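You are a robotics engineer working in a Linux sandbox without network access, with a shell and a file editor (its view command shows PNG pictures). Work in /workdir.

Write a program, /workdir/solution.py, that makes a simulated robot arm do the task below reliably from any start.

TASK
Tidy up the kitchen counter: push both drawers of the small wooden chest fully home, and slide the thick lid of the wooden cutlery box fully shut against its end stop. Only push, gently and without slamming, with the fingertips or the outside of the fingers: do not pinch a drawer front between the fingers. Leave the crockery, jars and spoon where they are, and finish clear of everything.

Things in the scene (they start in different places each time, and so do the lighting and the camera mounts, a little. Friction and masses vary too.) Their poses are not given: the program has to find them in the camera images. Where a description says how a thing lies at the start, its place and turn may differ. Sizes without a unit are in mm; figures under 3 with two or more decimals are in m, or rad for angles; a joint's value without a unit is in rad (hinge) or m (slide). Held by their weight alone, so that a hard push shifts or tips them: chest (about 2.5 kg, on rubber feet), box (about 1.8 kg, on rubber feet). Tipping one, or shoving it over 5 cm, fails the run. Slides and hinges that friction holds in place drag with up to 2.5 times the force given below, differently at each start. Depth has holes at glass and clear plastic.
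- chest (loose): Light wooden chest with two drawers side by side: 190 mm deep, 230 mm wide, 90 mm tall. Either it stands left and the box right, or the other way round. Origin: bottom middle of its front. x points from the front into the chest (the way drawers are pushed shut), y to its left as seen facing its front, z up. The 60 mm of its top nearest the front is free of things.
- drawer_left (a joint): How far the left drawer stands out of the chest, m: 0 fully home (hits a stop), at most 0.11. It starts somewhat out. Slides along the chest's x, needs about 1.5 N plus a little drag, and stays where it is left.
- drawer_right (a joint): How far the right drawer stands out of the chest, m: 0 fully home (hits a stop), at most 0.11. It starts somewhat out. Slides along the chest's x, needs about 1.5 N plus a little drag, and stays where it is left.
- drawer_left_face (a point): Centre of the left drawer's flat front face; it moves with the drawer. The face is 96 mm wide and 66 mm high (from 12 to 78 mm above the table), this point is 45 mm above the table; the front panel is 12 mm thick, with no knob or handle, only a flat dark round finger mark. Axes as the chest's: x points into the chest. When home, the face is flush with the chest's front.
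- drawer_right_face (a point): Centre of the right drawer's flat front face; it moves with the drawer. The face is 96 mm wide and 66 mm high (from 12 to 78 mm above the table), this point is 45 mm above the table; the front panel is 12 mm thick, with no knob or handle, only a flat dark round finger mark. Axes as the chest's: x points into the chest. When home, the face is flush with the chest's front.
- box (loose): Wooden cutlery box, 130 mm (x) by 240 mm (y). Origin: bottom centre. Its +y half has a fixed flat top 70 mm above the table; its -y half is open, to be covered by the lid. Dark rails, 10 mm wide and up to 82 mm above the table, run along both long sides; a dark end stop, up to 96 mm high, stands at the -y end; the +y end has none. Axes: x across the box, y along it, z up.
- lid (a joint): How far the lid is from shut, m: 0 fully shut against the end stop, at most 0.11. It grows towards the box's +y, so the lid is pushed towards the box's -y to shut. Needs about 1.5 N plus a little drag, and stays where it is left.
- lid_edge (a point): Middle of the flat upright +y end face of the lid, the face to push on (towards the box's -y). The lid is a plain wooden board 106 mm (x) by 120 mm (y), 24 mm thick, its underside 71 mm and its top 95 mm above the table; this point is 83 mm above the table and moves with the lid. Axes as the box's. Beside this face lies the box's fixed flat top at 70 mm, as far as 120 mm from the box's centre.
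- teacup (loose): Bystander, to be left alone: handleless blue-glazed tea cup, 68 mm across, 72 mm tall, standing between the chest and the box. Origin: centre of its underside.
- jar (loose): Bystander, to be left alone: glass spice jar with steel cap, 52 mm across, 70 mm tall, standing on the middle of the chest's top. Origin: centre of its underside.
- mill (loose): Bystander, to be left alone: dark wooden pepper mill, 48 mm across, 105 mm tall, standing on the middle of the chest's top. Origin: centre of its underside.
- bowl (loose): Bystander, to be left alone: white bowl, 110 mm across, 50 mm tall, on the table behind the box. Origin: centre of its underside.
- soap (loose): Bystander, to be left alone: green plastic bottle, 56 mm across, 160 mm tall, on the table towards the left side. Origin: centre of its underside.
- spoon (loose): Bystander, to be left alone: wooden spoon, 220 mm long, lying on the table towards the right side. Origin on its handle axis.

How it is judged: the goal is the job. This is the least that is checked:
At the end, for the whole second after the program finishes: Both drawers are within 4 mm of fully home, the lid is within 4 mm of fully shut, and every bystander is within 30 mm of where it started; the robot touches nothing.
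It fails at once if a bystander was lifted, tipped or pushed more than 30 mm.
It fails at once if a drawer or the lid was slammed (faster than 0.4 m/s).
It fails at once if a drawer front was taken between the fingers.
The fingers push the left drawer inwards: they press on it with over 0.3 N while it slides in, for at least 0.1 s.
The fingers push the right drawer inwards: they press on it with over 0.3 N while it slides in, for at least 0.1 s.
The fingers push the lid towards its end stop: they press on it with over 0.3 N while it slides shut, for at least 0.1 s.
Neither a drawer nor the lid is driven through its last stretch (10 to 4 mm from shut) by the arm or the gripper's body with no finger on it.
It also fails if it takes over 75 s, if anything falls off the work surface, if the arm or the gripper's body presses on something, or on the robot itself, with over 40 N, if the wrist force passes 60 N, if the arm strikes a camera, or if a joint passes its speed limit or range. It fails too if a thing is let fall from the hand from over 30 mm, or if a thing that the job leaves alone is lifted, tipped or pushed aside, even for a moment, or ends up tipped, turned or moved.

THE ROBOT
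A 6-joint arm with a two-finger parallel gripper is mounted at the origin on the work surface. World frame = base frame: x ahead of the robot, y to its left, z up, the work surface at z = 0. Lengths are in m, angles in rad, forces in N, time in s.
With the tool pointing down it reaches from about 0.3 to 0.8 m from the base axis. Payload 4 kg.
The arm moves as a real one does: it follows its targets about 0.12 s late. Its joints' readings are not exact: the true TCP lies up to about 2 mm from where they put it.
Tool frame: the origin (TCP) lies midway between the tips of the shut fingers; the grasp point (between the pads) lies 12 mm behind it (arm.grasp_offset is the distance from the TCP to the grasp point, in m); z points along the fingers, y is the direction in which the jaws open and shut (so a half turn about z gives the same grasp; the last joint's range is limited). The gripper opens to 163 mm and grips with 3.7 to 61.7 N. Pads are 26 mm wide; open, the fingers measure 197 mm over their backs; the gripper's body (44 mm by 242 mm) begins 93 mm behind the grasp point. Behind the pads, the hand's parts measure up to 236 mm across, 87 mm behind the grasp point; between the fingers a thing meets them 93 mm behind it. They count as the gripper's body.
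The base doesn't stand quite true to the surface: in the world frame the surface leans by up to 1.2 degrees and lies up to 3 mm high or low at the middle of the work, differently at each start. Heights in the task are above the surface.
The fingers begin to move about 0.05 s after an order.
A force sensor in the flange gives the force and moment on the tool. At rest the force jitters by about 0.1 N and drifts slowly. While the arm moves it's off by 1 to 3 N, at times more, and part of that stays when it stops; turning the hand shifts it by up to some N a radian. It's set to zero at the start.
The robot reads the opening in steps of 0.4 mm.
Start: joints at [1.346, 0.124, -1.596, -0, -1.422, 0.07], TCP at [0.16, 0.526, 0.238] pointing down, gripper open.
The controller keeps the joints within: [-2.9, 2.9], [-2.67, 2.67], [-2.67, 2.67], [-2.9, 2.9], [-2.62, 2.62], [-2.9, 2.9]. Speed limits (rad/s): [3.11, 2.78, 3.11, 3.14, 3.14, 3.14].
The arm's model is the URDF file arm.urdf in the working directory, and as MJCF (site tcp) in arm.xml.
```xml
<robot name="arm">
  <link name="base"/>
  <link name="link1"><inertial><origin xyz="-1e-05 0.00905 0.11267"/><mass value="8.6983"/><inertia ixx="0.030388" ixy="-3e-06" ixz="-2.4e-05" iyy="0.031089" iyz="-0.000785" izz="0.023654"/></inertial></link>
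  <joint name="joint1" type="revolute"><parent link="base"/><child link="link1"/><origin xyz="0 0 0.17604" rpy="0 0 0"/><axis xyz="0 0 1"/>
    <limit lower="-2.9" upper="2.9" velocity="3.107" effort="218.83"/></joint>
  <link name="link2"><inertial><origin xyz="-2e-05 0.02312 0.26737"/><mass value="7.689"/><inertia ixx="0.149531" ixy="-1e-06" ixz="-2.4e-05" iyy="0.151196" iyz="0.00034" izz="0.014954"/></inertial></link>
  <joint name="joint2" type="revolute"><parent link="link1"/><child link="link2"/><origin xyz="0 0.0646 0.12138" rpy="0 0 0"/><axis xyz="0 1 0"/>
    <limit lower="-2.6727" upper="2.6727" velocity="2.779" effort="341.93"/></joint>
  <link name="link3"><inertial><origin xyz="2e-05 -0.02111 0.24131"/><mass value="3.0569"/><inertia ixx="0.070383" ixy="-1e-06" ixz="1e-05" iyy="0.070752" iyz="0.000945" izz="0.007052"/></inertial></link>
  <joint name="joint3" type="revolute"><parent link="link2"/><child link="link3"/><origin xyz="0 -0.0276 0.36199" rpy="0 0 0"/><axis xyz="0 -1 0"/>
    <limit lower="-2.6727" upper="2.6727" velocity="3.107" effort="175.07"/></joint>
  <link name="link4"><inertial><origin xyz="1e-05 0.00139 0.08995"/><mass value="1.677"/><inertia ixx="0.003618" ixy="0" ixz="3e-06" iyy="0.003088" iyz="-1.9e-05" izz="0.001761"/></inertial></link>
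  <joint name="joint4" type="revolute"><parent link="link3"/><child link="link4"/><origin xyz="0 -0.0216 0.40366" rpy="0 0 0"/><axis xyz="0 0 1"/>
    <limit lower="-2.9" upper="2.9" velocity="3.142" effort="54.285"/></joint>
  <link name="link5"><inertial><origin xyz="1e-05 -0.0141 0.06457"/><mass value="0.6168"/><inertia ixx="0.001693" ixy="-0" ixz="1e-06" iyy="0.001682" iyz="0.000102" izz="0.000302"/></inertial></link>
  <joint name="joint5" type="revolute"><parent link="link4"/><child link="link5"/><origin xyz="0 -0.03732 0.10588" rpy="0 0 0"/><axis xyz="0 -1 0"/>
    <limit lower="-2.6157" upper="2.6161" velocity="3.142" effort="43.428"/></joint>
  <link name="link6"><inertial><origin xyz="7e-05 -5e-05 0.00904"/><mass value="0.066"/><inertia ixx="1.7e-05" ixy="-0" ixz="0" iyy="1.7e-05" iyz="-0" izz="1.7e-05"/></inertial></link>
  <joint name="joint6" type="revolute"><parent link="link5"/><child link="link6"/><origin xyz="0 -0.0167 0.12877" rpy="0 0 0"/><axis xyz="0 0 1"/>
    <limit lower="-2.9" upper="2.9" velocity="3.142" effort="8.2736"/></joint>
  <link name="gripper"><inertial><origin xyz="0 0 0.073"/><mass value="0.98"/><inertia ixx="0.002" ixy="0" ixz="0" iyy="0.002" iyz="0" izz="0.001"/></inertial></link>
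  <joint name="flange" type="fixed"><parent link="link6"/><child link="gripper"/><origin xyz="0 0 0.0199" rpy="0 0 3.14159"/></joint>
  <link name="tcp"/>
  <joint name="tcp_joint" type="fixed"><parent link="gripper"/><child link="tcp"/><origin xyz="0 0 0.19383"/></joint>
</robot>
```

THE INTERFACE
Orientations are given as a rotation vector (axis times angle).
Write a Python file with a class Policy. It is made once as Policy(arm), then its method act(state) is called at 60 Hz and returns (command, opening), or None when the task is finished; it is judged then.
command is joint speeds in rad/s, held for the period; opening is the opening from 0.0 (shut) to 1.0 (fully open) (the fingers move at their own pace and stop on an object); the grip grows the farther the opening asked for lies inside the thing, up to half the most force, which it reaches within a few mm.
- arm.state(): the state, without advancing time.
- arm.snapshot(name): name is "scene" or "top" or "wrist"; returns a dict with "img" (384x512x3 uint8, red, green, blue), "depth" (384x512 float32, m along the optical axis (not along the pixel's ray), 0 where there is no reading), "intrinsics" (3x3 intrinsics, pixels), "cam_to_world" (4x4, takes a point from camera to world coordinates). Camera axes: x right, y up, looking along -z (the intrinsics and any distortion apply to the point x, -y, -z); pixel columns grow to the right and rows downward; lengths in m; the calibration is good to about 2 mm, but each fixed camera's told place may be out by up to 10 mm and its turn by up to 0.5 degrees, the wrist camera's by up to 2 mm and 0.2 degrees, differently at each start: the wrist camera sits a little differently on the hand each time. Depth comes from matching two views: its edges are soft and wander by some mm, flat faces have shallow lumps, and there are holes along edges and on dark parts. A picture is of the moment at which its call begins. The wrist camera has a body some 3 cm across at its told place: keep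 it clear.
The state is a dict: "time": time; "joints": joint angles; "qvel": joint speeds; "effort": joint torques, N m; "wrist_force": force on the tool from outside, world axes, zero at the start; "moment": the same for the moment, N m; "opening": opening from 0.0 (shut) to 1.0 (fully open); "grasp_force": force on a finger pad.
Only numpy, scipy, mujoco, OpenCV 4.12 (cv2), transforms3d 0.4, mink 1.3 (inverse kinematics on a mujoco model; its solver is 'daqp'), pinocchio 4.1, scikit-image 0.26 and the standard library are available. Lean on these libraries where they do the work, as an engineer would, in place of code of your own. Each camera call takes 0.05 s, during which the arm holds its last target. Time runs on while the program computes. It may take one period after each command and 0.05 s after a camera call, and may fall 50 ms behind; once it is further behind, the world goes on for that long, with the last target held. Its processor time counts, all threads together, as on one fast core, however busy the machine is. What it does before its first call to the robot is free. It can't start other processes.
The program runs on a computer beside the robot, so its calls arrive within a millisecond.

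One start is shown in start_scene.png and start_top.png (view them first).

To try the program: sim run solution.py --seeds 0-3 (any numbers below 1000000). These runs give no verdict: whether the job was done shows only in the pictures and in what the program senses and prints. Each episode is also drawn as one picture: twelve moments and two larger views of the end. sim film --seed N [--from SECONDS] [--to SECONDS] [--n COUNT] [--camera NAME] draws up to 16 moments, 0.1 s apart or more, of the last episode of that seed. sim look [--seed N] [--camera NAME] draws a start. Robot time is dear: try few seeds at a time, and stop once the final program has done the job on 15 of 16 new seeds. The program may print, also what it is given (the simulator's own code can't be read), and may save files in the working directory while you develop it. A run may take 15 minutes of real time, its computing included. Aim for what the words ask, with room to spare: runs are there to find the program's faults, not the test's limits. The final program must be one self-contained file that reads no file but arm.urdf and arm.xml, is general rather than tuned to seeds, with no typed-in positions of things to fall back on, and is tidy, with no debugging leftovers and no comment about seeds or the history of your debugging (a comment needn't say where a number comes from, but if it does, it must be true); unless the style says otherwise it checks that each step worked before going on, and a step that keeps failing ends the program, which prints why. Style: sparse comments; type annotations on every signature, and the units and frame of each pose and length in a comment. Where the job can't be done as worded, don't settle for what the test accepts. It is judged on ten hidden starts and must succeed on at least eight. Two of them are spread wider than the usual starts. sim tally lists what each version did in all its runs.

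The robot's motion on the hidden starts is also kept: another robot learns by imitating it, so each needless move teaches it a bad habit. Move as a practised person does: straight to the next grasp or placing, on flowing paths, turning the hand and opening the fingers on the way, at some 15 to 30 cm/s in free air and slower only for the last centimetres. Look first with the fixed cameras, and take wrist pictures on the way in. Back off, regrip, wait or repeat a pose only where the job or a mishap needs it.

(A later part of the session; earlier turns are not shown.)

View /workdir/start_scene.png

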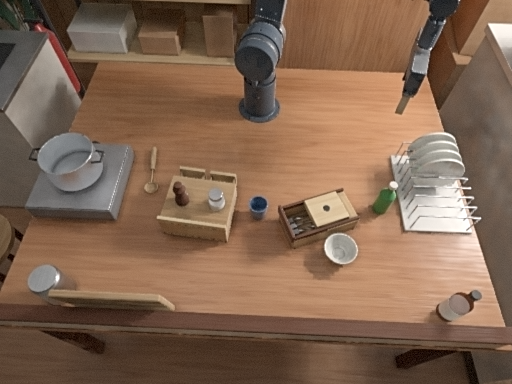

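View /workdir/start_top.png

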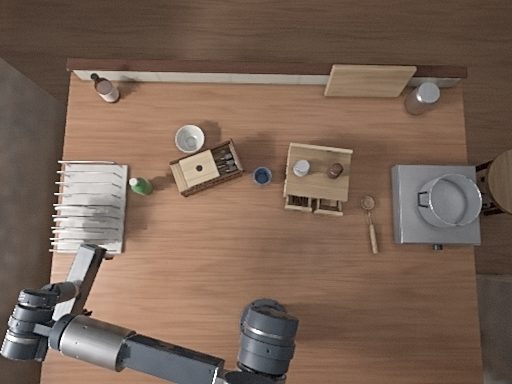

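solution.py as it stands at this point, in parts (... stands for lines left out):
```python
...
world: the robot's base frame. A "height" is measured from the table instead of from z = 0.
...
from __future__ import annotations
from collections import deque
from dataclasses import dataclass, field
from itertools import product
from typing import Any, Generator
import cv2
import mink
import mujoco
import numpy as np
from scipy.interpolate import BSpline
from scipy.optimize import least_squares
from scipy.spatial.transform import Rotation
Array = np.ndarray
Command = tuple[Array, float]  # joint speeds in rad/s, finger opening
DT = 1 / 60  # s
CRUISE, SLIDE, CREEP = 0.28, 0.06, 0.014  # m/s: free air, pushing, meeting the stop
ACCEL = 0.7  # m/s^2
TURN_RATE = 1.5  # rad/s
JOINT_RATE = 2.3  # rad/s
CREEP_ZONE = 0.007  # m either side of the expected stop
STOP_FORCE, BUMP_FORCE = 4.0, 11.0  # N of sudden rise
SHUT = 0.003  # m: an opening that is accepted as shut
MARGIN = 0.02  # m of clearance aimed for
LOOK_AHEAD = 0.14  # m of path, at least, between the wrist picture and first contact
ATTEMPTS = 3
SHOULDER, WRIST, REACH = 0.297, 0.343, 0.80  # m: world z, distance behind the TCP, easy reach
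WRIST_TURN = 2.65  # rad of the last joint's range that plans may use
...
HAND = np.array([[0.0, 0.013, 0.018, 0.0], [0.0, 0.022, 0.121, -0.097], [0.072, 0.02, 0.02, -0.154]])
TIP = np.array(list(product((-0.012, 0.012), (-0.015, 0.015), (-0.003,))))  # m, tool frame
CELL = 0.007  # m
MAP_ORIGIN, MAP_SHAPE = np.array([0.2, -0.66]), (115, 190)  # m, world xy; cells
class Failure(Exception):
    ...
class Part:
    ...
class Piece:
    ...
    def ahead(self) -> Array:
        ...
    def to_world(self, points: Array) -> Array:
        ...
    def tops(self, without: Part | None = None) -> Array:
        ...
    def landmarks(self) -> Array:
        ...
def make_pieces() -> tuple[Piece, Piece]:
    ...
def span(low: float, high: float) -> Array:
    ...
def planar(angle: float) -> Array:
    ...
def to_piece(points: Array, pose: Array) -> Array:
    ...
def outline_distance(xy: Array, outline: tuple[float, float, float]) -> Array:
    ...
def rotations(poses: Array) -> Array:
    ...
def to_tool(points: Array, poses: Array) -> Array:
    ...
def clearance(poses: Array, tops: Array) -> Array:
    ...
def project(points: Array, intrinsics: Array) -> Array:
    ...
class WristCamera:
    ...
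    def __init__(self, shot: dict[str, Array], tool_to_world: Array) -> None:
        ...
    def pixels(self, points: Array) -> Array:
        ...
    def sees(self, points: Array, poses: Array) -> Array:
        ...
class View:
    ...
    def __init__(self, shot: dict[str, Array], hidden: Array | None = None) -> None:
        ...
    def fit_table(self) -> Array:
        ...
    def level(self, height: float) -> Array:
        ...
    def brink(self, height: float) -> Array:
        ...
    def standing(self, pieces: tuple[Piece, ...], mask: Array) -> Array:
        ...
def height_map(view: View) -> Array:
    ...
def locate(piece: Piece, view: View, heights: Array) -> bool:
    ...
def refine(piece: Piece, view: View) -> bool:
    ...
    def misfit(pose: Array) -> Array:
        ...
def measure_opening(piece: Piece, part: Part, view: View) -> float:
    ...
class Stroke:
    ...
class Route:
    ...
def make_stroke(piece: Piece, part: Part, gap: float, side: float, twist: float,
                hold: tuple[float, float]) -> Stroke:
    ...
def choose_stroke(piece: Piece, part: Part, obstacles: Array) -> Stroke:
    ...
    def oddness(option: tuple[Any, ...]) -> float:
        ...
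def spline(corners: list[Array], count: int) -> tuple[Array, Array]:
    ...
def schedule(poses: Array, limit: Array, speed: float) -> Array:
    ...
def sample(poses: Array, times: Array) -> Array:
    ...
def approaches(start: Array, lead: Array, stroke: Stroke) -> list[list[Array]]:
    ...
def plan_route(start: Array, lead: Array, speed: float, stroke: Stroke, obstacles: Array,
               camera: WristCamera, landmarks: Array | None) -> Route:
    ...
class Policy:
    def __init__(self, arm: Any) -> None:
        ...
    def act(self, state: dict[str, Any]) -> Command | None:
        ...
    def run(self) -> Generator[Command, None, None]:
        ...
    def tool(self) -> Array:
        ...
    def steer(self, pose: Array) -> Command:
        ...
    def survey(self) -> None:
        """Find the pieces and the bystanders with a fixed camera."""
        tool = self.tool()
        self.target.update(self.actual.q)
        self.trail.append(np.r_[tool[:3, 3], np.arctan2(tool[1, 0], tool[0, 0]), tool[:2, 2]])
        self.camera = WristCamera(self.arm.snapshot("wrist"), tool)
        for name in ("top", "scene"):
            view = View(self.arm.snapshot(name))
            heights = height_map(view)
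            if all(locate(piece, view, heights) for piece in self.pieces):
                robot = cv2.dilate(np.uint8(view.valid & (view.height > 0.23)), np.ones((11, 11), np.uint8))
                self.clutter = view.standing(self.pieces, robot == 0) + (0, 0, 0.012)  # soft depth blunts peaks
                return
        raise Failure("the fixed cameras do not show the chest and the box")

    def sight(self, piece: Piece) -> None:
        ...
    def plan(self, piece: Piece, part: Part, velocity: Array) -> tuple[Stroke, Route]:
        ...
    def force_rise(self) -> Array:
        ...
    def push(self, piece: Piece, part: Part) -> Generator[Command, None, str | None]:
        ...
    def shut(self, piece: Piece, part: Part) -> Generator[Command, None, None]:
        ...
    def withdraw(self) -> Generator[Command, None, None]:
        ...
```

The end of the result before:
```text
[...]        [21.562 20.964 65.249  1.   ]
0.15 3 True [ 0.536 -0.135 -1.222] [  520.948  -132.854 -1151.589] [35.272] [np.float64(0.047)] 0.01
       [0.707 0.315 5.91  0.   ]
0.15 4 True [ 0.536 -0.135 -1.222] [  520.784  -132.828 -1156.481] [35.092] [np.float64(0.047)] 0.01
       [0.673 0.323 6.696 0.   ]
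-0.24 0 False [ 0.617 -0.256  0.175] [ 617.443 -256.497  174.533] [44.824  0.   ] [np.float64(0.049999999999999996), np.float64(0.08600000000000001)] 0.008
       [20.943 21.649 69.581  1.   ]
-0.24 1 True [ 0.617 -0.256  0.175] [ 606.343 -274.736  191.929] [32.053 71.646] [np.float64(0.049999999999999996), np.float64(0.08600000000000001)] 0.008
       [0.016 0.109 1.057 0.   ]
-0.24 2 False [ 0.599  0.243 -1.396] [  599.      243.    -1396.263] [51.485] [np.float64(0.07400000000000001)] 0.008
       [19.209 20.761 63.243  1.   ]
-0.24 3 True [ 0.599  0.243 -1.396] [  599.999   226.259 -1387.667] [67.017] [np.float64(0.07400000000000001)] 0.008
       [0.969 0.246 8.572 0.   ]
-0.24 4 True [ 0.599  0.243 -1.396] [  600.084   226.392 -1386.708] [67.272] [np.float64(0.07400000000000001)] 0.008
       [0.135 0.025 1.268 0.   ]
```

```bash
cd /workdir; sed -i 's/(0, 0, 0.012)  # soft/(0, 0, 0.007)  # soft/' solution.py; cat > dev.py <<'E'
import sys; sys.path.insert(0,'/workdir')
import numpy as np, pickle, solution as S
np.set_printoptions(precision=3,suppress=True,linewidth=160)
class Arm:
    def __init__(s,a,p): s.a=a; s.p=p
    def snapshot(s,n):
        d=s.a.snapshot(n); s.p.shots.append((n,s.p.t,d)); return d
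class Policy(S.Policy):
    def __init__(s,arm):
        super().__init__(Arm(arm,s)); s.log=[]; s.shots=[]; s.strokes=[]
    def plan(s,piece,part,v):
        st,r=super().plan(piece,part,v); s.strokes.append((s.t,part.name,piece.sighted,st))
        print(f'{s.t:.2f} plan',part.name,piece.sighted,piece.pose,round(part.out,4),'standoff',S.to_piece(st.standoff,piece.pose),'twist',round(st.home[3]-piece.pose[2]-piece.hand_turn,2),'lean',np.linalg.norm(st.home[4:]).round(2),'zmax',r.poses[:,2].max().round(3)); return st,r
    def act(s,st):
        s.t=st['time']; c=super().act(st); s.log.append((st,s.trail[-1].copy(),s.tool()[:3,3].copy()))
        if c is None:
            s.arm.snapshot('top')
            pickle.dump((s.log,s.shots,[(a,b,c_,vars(d)) for a,b,c_,d in s.strokes]),open(f'data/r_{s.pieces[0].pose[0]:.2f}_{s.pieces[0].pose[1]:.2f}.pkl','wb'))
        return c
E
sim run dev.py --seeds 0-1; sim run dev.py --seeds 41; ls data/r_*
```

```text
seed 0: ran (13.34 s, 0.09 s of it while the program computed)
  peaks (forces smoothed over 0.04 s; joint_speed as a share of its limit): {'wrist_N': 14.49, 'joint_speed': 0.54}
  printed:
    0.00 plan left drawer False [ 0.652  0.168 -0.175] 0.095 standoff [-0.126  0.056] twist 0.0 lean 0.3 zmax 0.24
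    2.12 plan left drawer True [ 0.627  0.164 -0.179] 0.0816 standoff [-0.112  0.056] twist 0.0 lean 0.3 zmax 0.186
    The left drawer is at its stop, seen 0.0 mm from shut.
    5.09 plan right drawer True [ 0.626  0.163 -0.182] 0.0751 standoff [-0.103 -0.089] twist -0.25 lean 0.16 zmax 0.108
    The right drawer is not shut yet: the hand met resistance too early.
    5.22 plan right drawer False [ 0.626  0.163 -0.182] 0.0 standoff [-0.031 -0.056] twist 0.0 lean 0.3 zmax 0.114
    5.67 plan right drawer True [ 0.626  0.163 -0.179] 0.0 standoff [-0.031 -0.056] twist 0.0 lean 0.16 zmax 0.097
    The right drawer is at its stop, seen 0.0 mm from shut.
    7.38 plan lid False [ 0.51  -0.139 -1.222] 0.047 standoff [-0.079  0.   ] twist 0.0 lean 0.1 zmax 0.224
    9.11 plan lid True [ 0.522 -0.133 -1.154] 0.0344 standoff [-0.066 -0.   ] twist 0.0 lean 0.1 zmax 0.202
    The lid is at its stop, seen 0.3 mm from shut.
    Done: both drawers and the lid are shut.
seed 1: ran (3.99 s, 0.07 s of it while the program computed)
  peaks (forces smoothed over 0.04 s; joint_speed as a share of its limit): {'wrist_N': 6.62, 'joint_speed': 0.33}
  printed:
    0.00 plan lid False [ 0.599  0.243 -1.396] 0.074 standoff [-0.106  0.   ] twist 0.0 lean 0.1 zmax 0.238
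    The lid is not shut yet: the wrist camera did not make out the box.
    1.57 plan lid False [ 0.599  0.243 -1.396] 0.074 standoff [-0.106  0.   ] twist 0.0 lean 0.1 zmax 0.217
    The lid is not shut yet: the wrist camera did not make out the box.
    2.12 plan lid False [ 0.599  0.243 -1.396] 0.074 standoff [-0.106  0.   ] twist 0.0 lean 0.1 zmax 0.214
    The lid is not shut yet: the wrist camera did not make out the box.
    Giving up: the lid would not shut in 3 attempts.
seed 0 drawn, picture: /workdir/pics/film_12_0.png
seed 1 drawn, picture: /workdir/pics/film_12_1.png
2 run
seed 41: ran (14.85 s, 0.1 s of it while the program computed)
  peaks (forces smoothed over 0.04 s; joint_speed as a share of its limit): {'wrist_N': 17.74, 'joint_speed': 0.6}
  printed:
    0.00 plan left drawer False [0.581 0.354 0.087] 0.092 standoff [-0.122  0.023] twist -0.5 lean 0.16 zmax 0.256
    1.75 plan left drawer True [0.567 0.332 0.143] 0.0642 standoff [-0.101  0.023] twist -0.5 lean 0.16 zmax 0.169
    The left drawer is at its stop, seen 0.0 mm from shut.
    4.50 plan right drawer True [0.568 0.332 0.142] 0.0701 standoff [-0.101 -0.056] twist 0.0 lean 0.3 zmax 0.097
    The right drawer is at its stop, seen 0.0 mm from shut.
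    7.75 plan lid False [ 0.641 -0.15  -1.222] 0.101 standoff [-0.133 -0.   ] twist 0.0 lean 0.1 zmax 0.226
    The lid is not shut yet: the hand bumped into something.
    7.88 plan lid False [ 0.641 -0.15  -1.222] 0.101 standoff [-0.133 -0.   ] twist 0.0 lean 0.1 zmax 0.226
    9.50 plan lid True [ 0.656 -0.13  -1.206] 0.0881 standoff [-0.12 -0.  ] twist 0.0 lean 0.1 zmax 0.215
    The lid is at its stop, seen 1.1 mm from shut.
    Done: both drawers and the lid are shut.
seed 41 drawn, picture: /workdir/pics/film_13_41.png
1 run
data/r_0.57_0.33.pkl
data/r_0.61_-0.26.pkl
data/r_0.63_0.16.pkl
```

```bash
cd /workdir; cat > an.py <<'E'
import pickle,sys,numpy as np,cv2
np.set_printoptions(precision=2,suppress=True,linewidth=160)
def plot(f):
    log,shots,strokes=pickle.load(open(f,'rb'))
    t=np.array([l[0]['time'] for l in log]);F=np.array([l[0]['wrist_force'] for l in log]);x=np.array([l[2] for l in log])
    im=np.full((300,1500,3),255,np.uint8);X=t*100
    for g in range(-20,21,5):cv2.line(im,(0,120-g*6),(1500,120-g*6),(220,220,220))
    for g in range(15):cv2.line(im,(g*100,0),(g*100,300),(220,220,220))
    for k,c in enumerate([(0,0,255),(0,160,0),(255,0,0)]):cv2.polylines(im,[np.int32(np.c_[X,120-F[:,k]*6])],False,c)
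    v=np.r_[0,np.linalg.norm(np.diff(x,axis=0),axis=1)/np.diff(t)];cv2.polylines(im,[np.int32(np.c_[X,299-v*300])],False,(0,0,0))
    cv2.putText(im,f,(5,15),0,.5,(0,0,0));return im
if __name__=='__main__':
    cv2.imwrite('o1.png',np.vstack([plot(f) for f in sys.argv[1:]]))
    rows=[]
    for f in sys.argv[1:]:
        s=[d['img'][...,::-1] for n,t,d in pickle.load(open(f,'rb'))[1][2:]][:8];s=[cv2.resize(i,(384,288)) for i in s];s+=[s[0]*0]*(8-len(s));rows+=[np.hstack(s[:4]),np.hstack(s[4:])]
    cv2.imwrite('o2.png',np.vstack(rows))
E
python an.py data/r_0.63_0.16.pkl data/r_0.57_0.33.pkl data/r_0.61_-0.26.pkl
python - <<'E'
import pickle,numpy as np
np.set_printoptions(precision=2,suppress=True,linewidth=160)
for f in('0.63_0.16','0.57_0.33'):
  log,shots,strokes=pickle.load(open(f'data/r_{f}.pkl','rb'))
  tt=[t for n,t,d in shots][3];st=[s for t,n,k,s in strokes if t<tt][-1]
  for s,r,x in log:
    if -.6<s['time']-tt<.35:print(round(s['time'],3),round((x-st['home'][:3])@st['ahead'][:3]*1e3,2),round((r-st['home'])@st['ahead']*1e3,2),s['wrist_force'])
E
```

View /workdir/o1.png

View /workdir/o2.png

```text
4.508 -7.58 -6.63 [  1.65 -11.55   1.86]
4.525 -7.25 -6.39 [  1.59 -11.04   2.12]
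4.542 -6.93 -6.16 [  1.55 -11.01   2.03]
4.558 -6.63 -5.93 [  1.79 -10.76   1.63]
4.575 -6.35 -5.69 [  1.45 -11.13   1.49]
4.592 -6.09 -5.46 [  1.62 -11.22   1.48]
4.608 -5.84 -5.23 [  1.05 -10.99   1.82]
4.625 -5.6 -4.99 [  1.13 -11.49   1.67]
4.642 -5.36 -4.76 [  1.31 -11.39   1.54]
4.658 -5.13 -4.53 [  1.07 -11.47   1.46]
4.675 -4.91 -4.29 [  0.87 -11.16   1.2 ]
4.692 -4.69 -4.06 [  0.79 -11.34   1.56]
4.708 -4.46 -3.83 [  0.99 -11.26   1.85]
4.725 -4.24 -3.59 [  1.21 -10.96   1.47]
4.742 -4.02 -3.36 [  1.03 -11.34   1.45]
4.758 -3.8 -3.13 [  1.17 -11.4    1.01]
4.775 -3.57 -2.89 [  0.92 -11.65   1.29]
4.792 -3.34 -2.66 [  0.83 -11.35   0.97]
4.808 -3.11 -2.43 [  0.82 -11.51   1.07]
4.825 -2.88 -2.19 [  1.06 -11.17   0.83]
4.842 -2.65 -1.96 [  1.11 -11.14   1.36]
4.858 -2.42 -1.73 [  1.17 -11.62   0.88]
4.875 -2.18 -1.49 [  1.06 -11.6    0.94]
4.892 -1.95 -1.26 [  1.26 -11.19   0.98]
4.908 -1.72 -1.03 [  1.5  -11.34   0.96]
4.925 -1.48 -0.79 [  1.25 -11.06   1.07]
4.942 -1.25 -0.56 [  1.32 -10.9    1.17]
4.958 -1.01 -0.33 [  0.98 -11.03   0.85]
4.975 -0.78 -0.09 [  0.91 -11.43   0.54]
4.992 -0.54 0.14 [  1.34 -11.43   1.02]
5.008 -0.38 0.37 [ -2.43 -10.54   2.46]
5.025 -0.32 -0.5 [-4.71 -9.49  4.34]
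5.042 -0.29 -1.38 [-5.94 -9.63  6.28]
5.058 -0.25 -2.25 [-7.23 -9.19  7.58]
5.075 -0.22 -3.13 [-8.25 -9.58  8.46]
5.092 -0.21 -3.34 [-8.34 -9.37  8.54]
5.158 -0.22 -3.0 [-8.17 -9.33  6.9 ]
5.175 -0.23 -2.65 [-7.43 -9.35  5.92]
5.192 -0.25 -2.31 [-6.13 -8.99  4.95]
5.208 -0.28 -1.96 [-4.68 -8.32  3.94]
5.225 -0.31 -2.15 [-3.42 -7.79  3.51]
5.242 -0.33 -2.34 [-3.1  -7.68  3.18]
5.258 -0.33 -2.82 [-3.16 -7.75  3.14]
5.275 -0.33 -3.46 [-3.15 -7.7   3.11]
5.292 -0.33 -4.28 [-3.21 -7.64  3.27]
5.308 -0.33 -5.25 [-3.13 -7.64  2.93]
5.325 -0.33 -6.33 [-2.81 -7.51  2.82]
5.342 -0.35 -7.49 [-1.68 -7.12  2.3 ]
5.358 -0.41 -8.68 [ 0.86 -6.06  1.2 ]
5.375 -0.52 -9.86 [ 3.5  -6.14  0.4 ]
5.392 -0.67 -11.0 [ 5.42 -7.64  1.42]
5.408 -0.93 -12.09 [ 6.23 -7.59  1.8 ]
5.425 -1.38 -13.12 [ 6.46 -8.27  1.68]
5.442 -2.06 -14.08 [ 6.38 -8.61  2.13]
3.917 -7.28 -5.45 [-1.86 -1.58  1.1 ]
3.933 -7.04 -5.21 [-2.   -2.03  1.11]
3.95 -6.82 -4.98 [-2.45 -1.72  0.98]
3.967 -6.6 -4.75 [-2.31 -2.45  0.9 ]
3.983 -6.38 -4.51 [-2.22 -2.05  0.57]
4.0 -6.15 -4.28 [-2.51 -2.22  1.46]
4.017 -5.93 -4.05 [-2.58 -2.68  1.51]
4.033 -5.7 -3.81 [-2.84 -2.99  1.26]
4.05 -5.48 -3.58 [-2.71 -2.56  1.2 ]
4.067 -5.24 -3.35 [-2.17 -2.39  1.48]
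4.083 -5.0 -3.11 [-2.21 -2.09  1.82]
4.1 -4.76 -2.88 [-2.39 -2.54  1.58]
4.117 -4.52 -2.65 [-2.16 -2.04  2.  ]
4.133 -4.27 -2.41 [-2.29 -2.31  1.9 ]
4.15 -4.02 -2.18 [-2.55 -2.28  1.94]
4.167 -3.77 -1.95 [-2.29 -2.66  1.3 ]
4.183 -3.52 -1.71 [-2.31 -2.72  1.6 ]
4.2 -3.26 -1.48 [-2.42 -2.47  1.91]
4.217 -3.01 -1.25 [-2.93 -2.12  1.97]
4.233 -2.76 -1.01 [-2.75 -2.1   1.78]
4.25 -2.51 -0.78 [-2.72 -2.55  2.14]
4.267 -2.27 -0.55 [-2.54 -2.34  2.11]
4.283 -2.02 -0.31 [-2.11 -2.52  1.87]
4.3 -1.77 -0.08 [-2.26 -2.79  1.95]
4.317 -1.53 0.15 [-2.22 -3.14  2.08]
4.333 -1.29 0.39 [-2.25 -3.    2.06]
4.35 -1.05 0.62 [-1.96 -2.92  2.07]
4.367 -0.81 0.85 [-2.09 -2.94  2.19]
4.383 -0.58 1.09 [-3.02 -2.37  2.69]
4.4 -0.46 1.32 [-5.38 -2.88  3.38]
4.417 -0.39 1.55 [-5.83 -2.46  4.53]
4.433 -0.34 0.68 [-7.14 -2.49  5.18]
4.45 -0.28 -0.2 [-8.63 -2.96  6.  ]
4.467 -0.22 -1.07 [-9.81 -3.14  7.01]
4.483 -0.18 -1.95 [-10.3   -3.23   8.04]
4.5 -0.16 -2.16 [-9.93 -3.27  8.17]
4.567 -0.17 -2.37 [-9.55 -2.87  6.34]
4.583 -0.19 -2.81 [-8.51 -2.32  5.66]
4.6 -0.24 -3.46 [-7.28 -1.55  5.14]
4.617 -0.31 -4.3 [-6.28 -0.68  4.18]
4.633 -0.4 -5.33 [-4.4   0.4   3.06]
4.65 -0.51 -6.53 [-3.68  1.02  1.9 ]
4.667 -0.61 -7.89 [-2.16  1.14  1.04]
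4.683 -0.72 -9.39 [-0.66  1.46  0.2 ]
4.7 -0.91 -11.02 [ 1.49 -0.03 -0.45]
4.717 -1.27 -12.69 [ 1.94 -0.05 -0.34]
4.733 -1.83 -14.18 [ 1.84 -0.3   0.37]
4.75 -2.68 -15.49 [ 2.45 -0.56  0.78]
4.767 -3.78 -16.62 [ 1.87 -0.5   0.65]
4.783 -5.07 -17.59 [ 0.94 -0.96 -0.34]
4.8 -6.49 -18.39 [ 1.11 -1.68  0.36]
4.817 -7.97 -19.04 [ 1.29 -0.59 -0.33]
4.833 -9.46 -19.52 [ 2.35 -0.46 -1.  ]
4.85 -10.98 -19.82 [ 2.04  0.87 -1.2 ]
```

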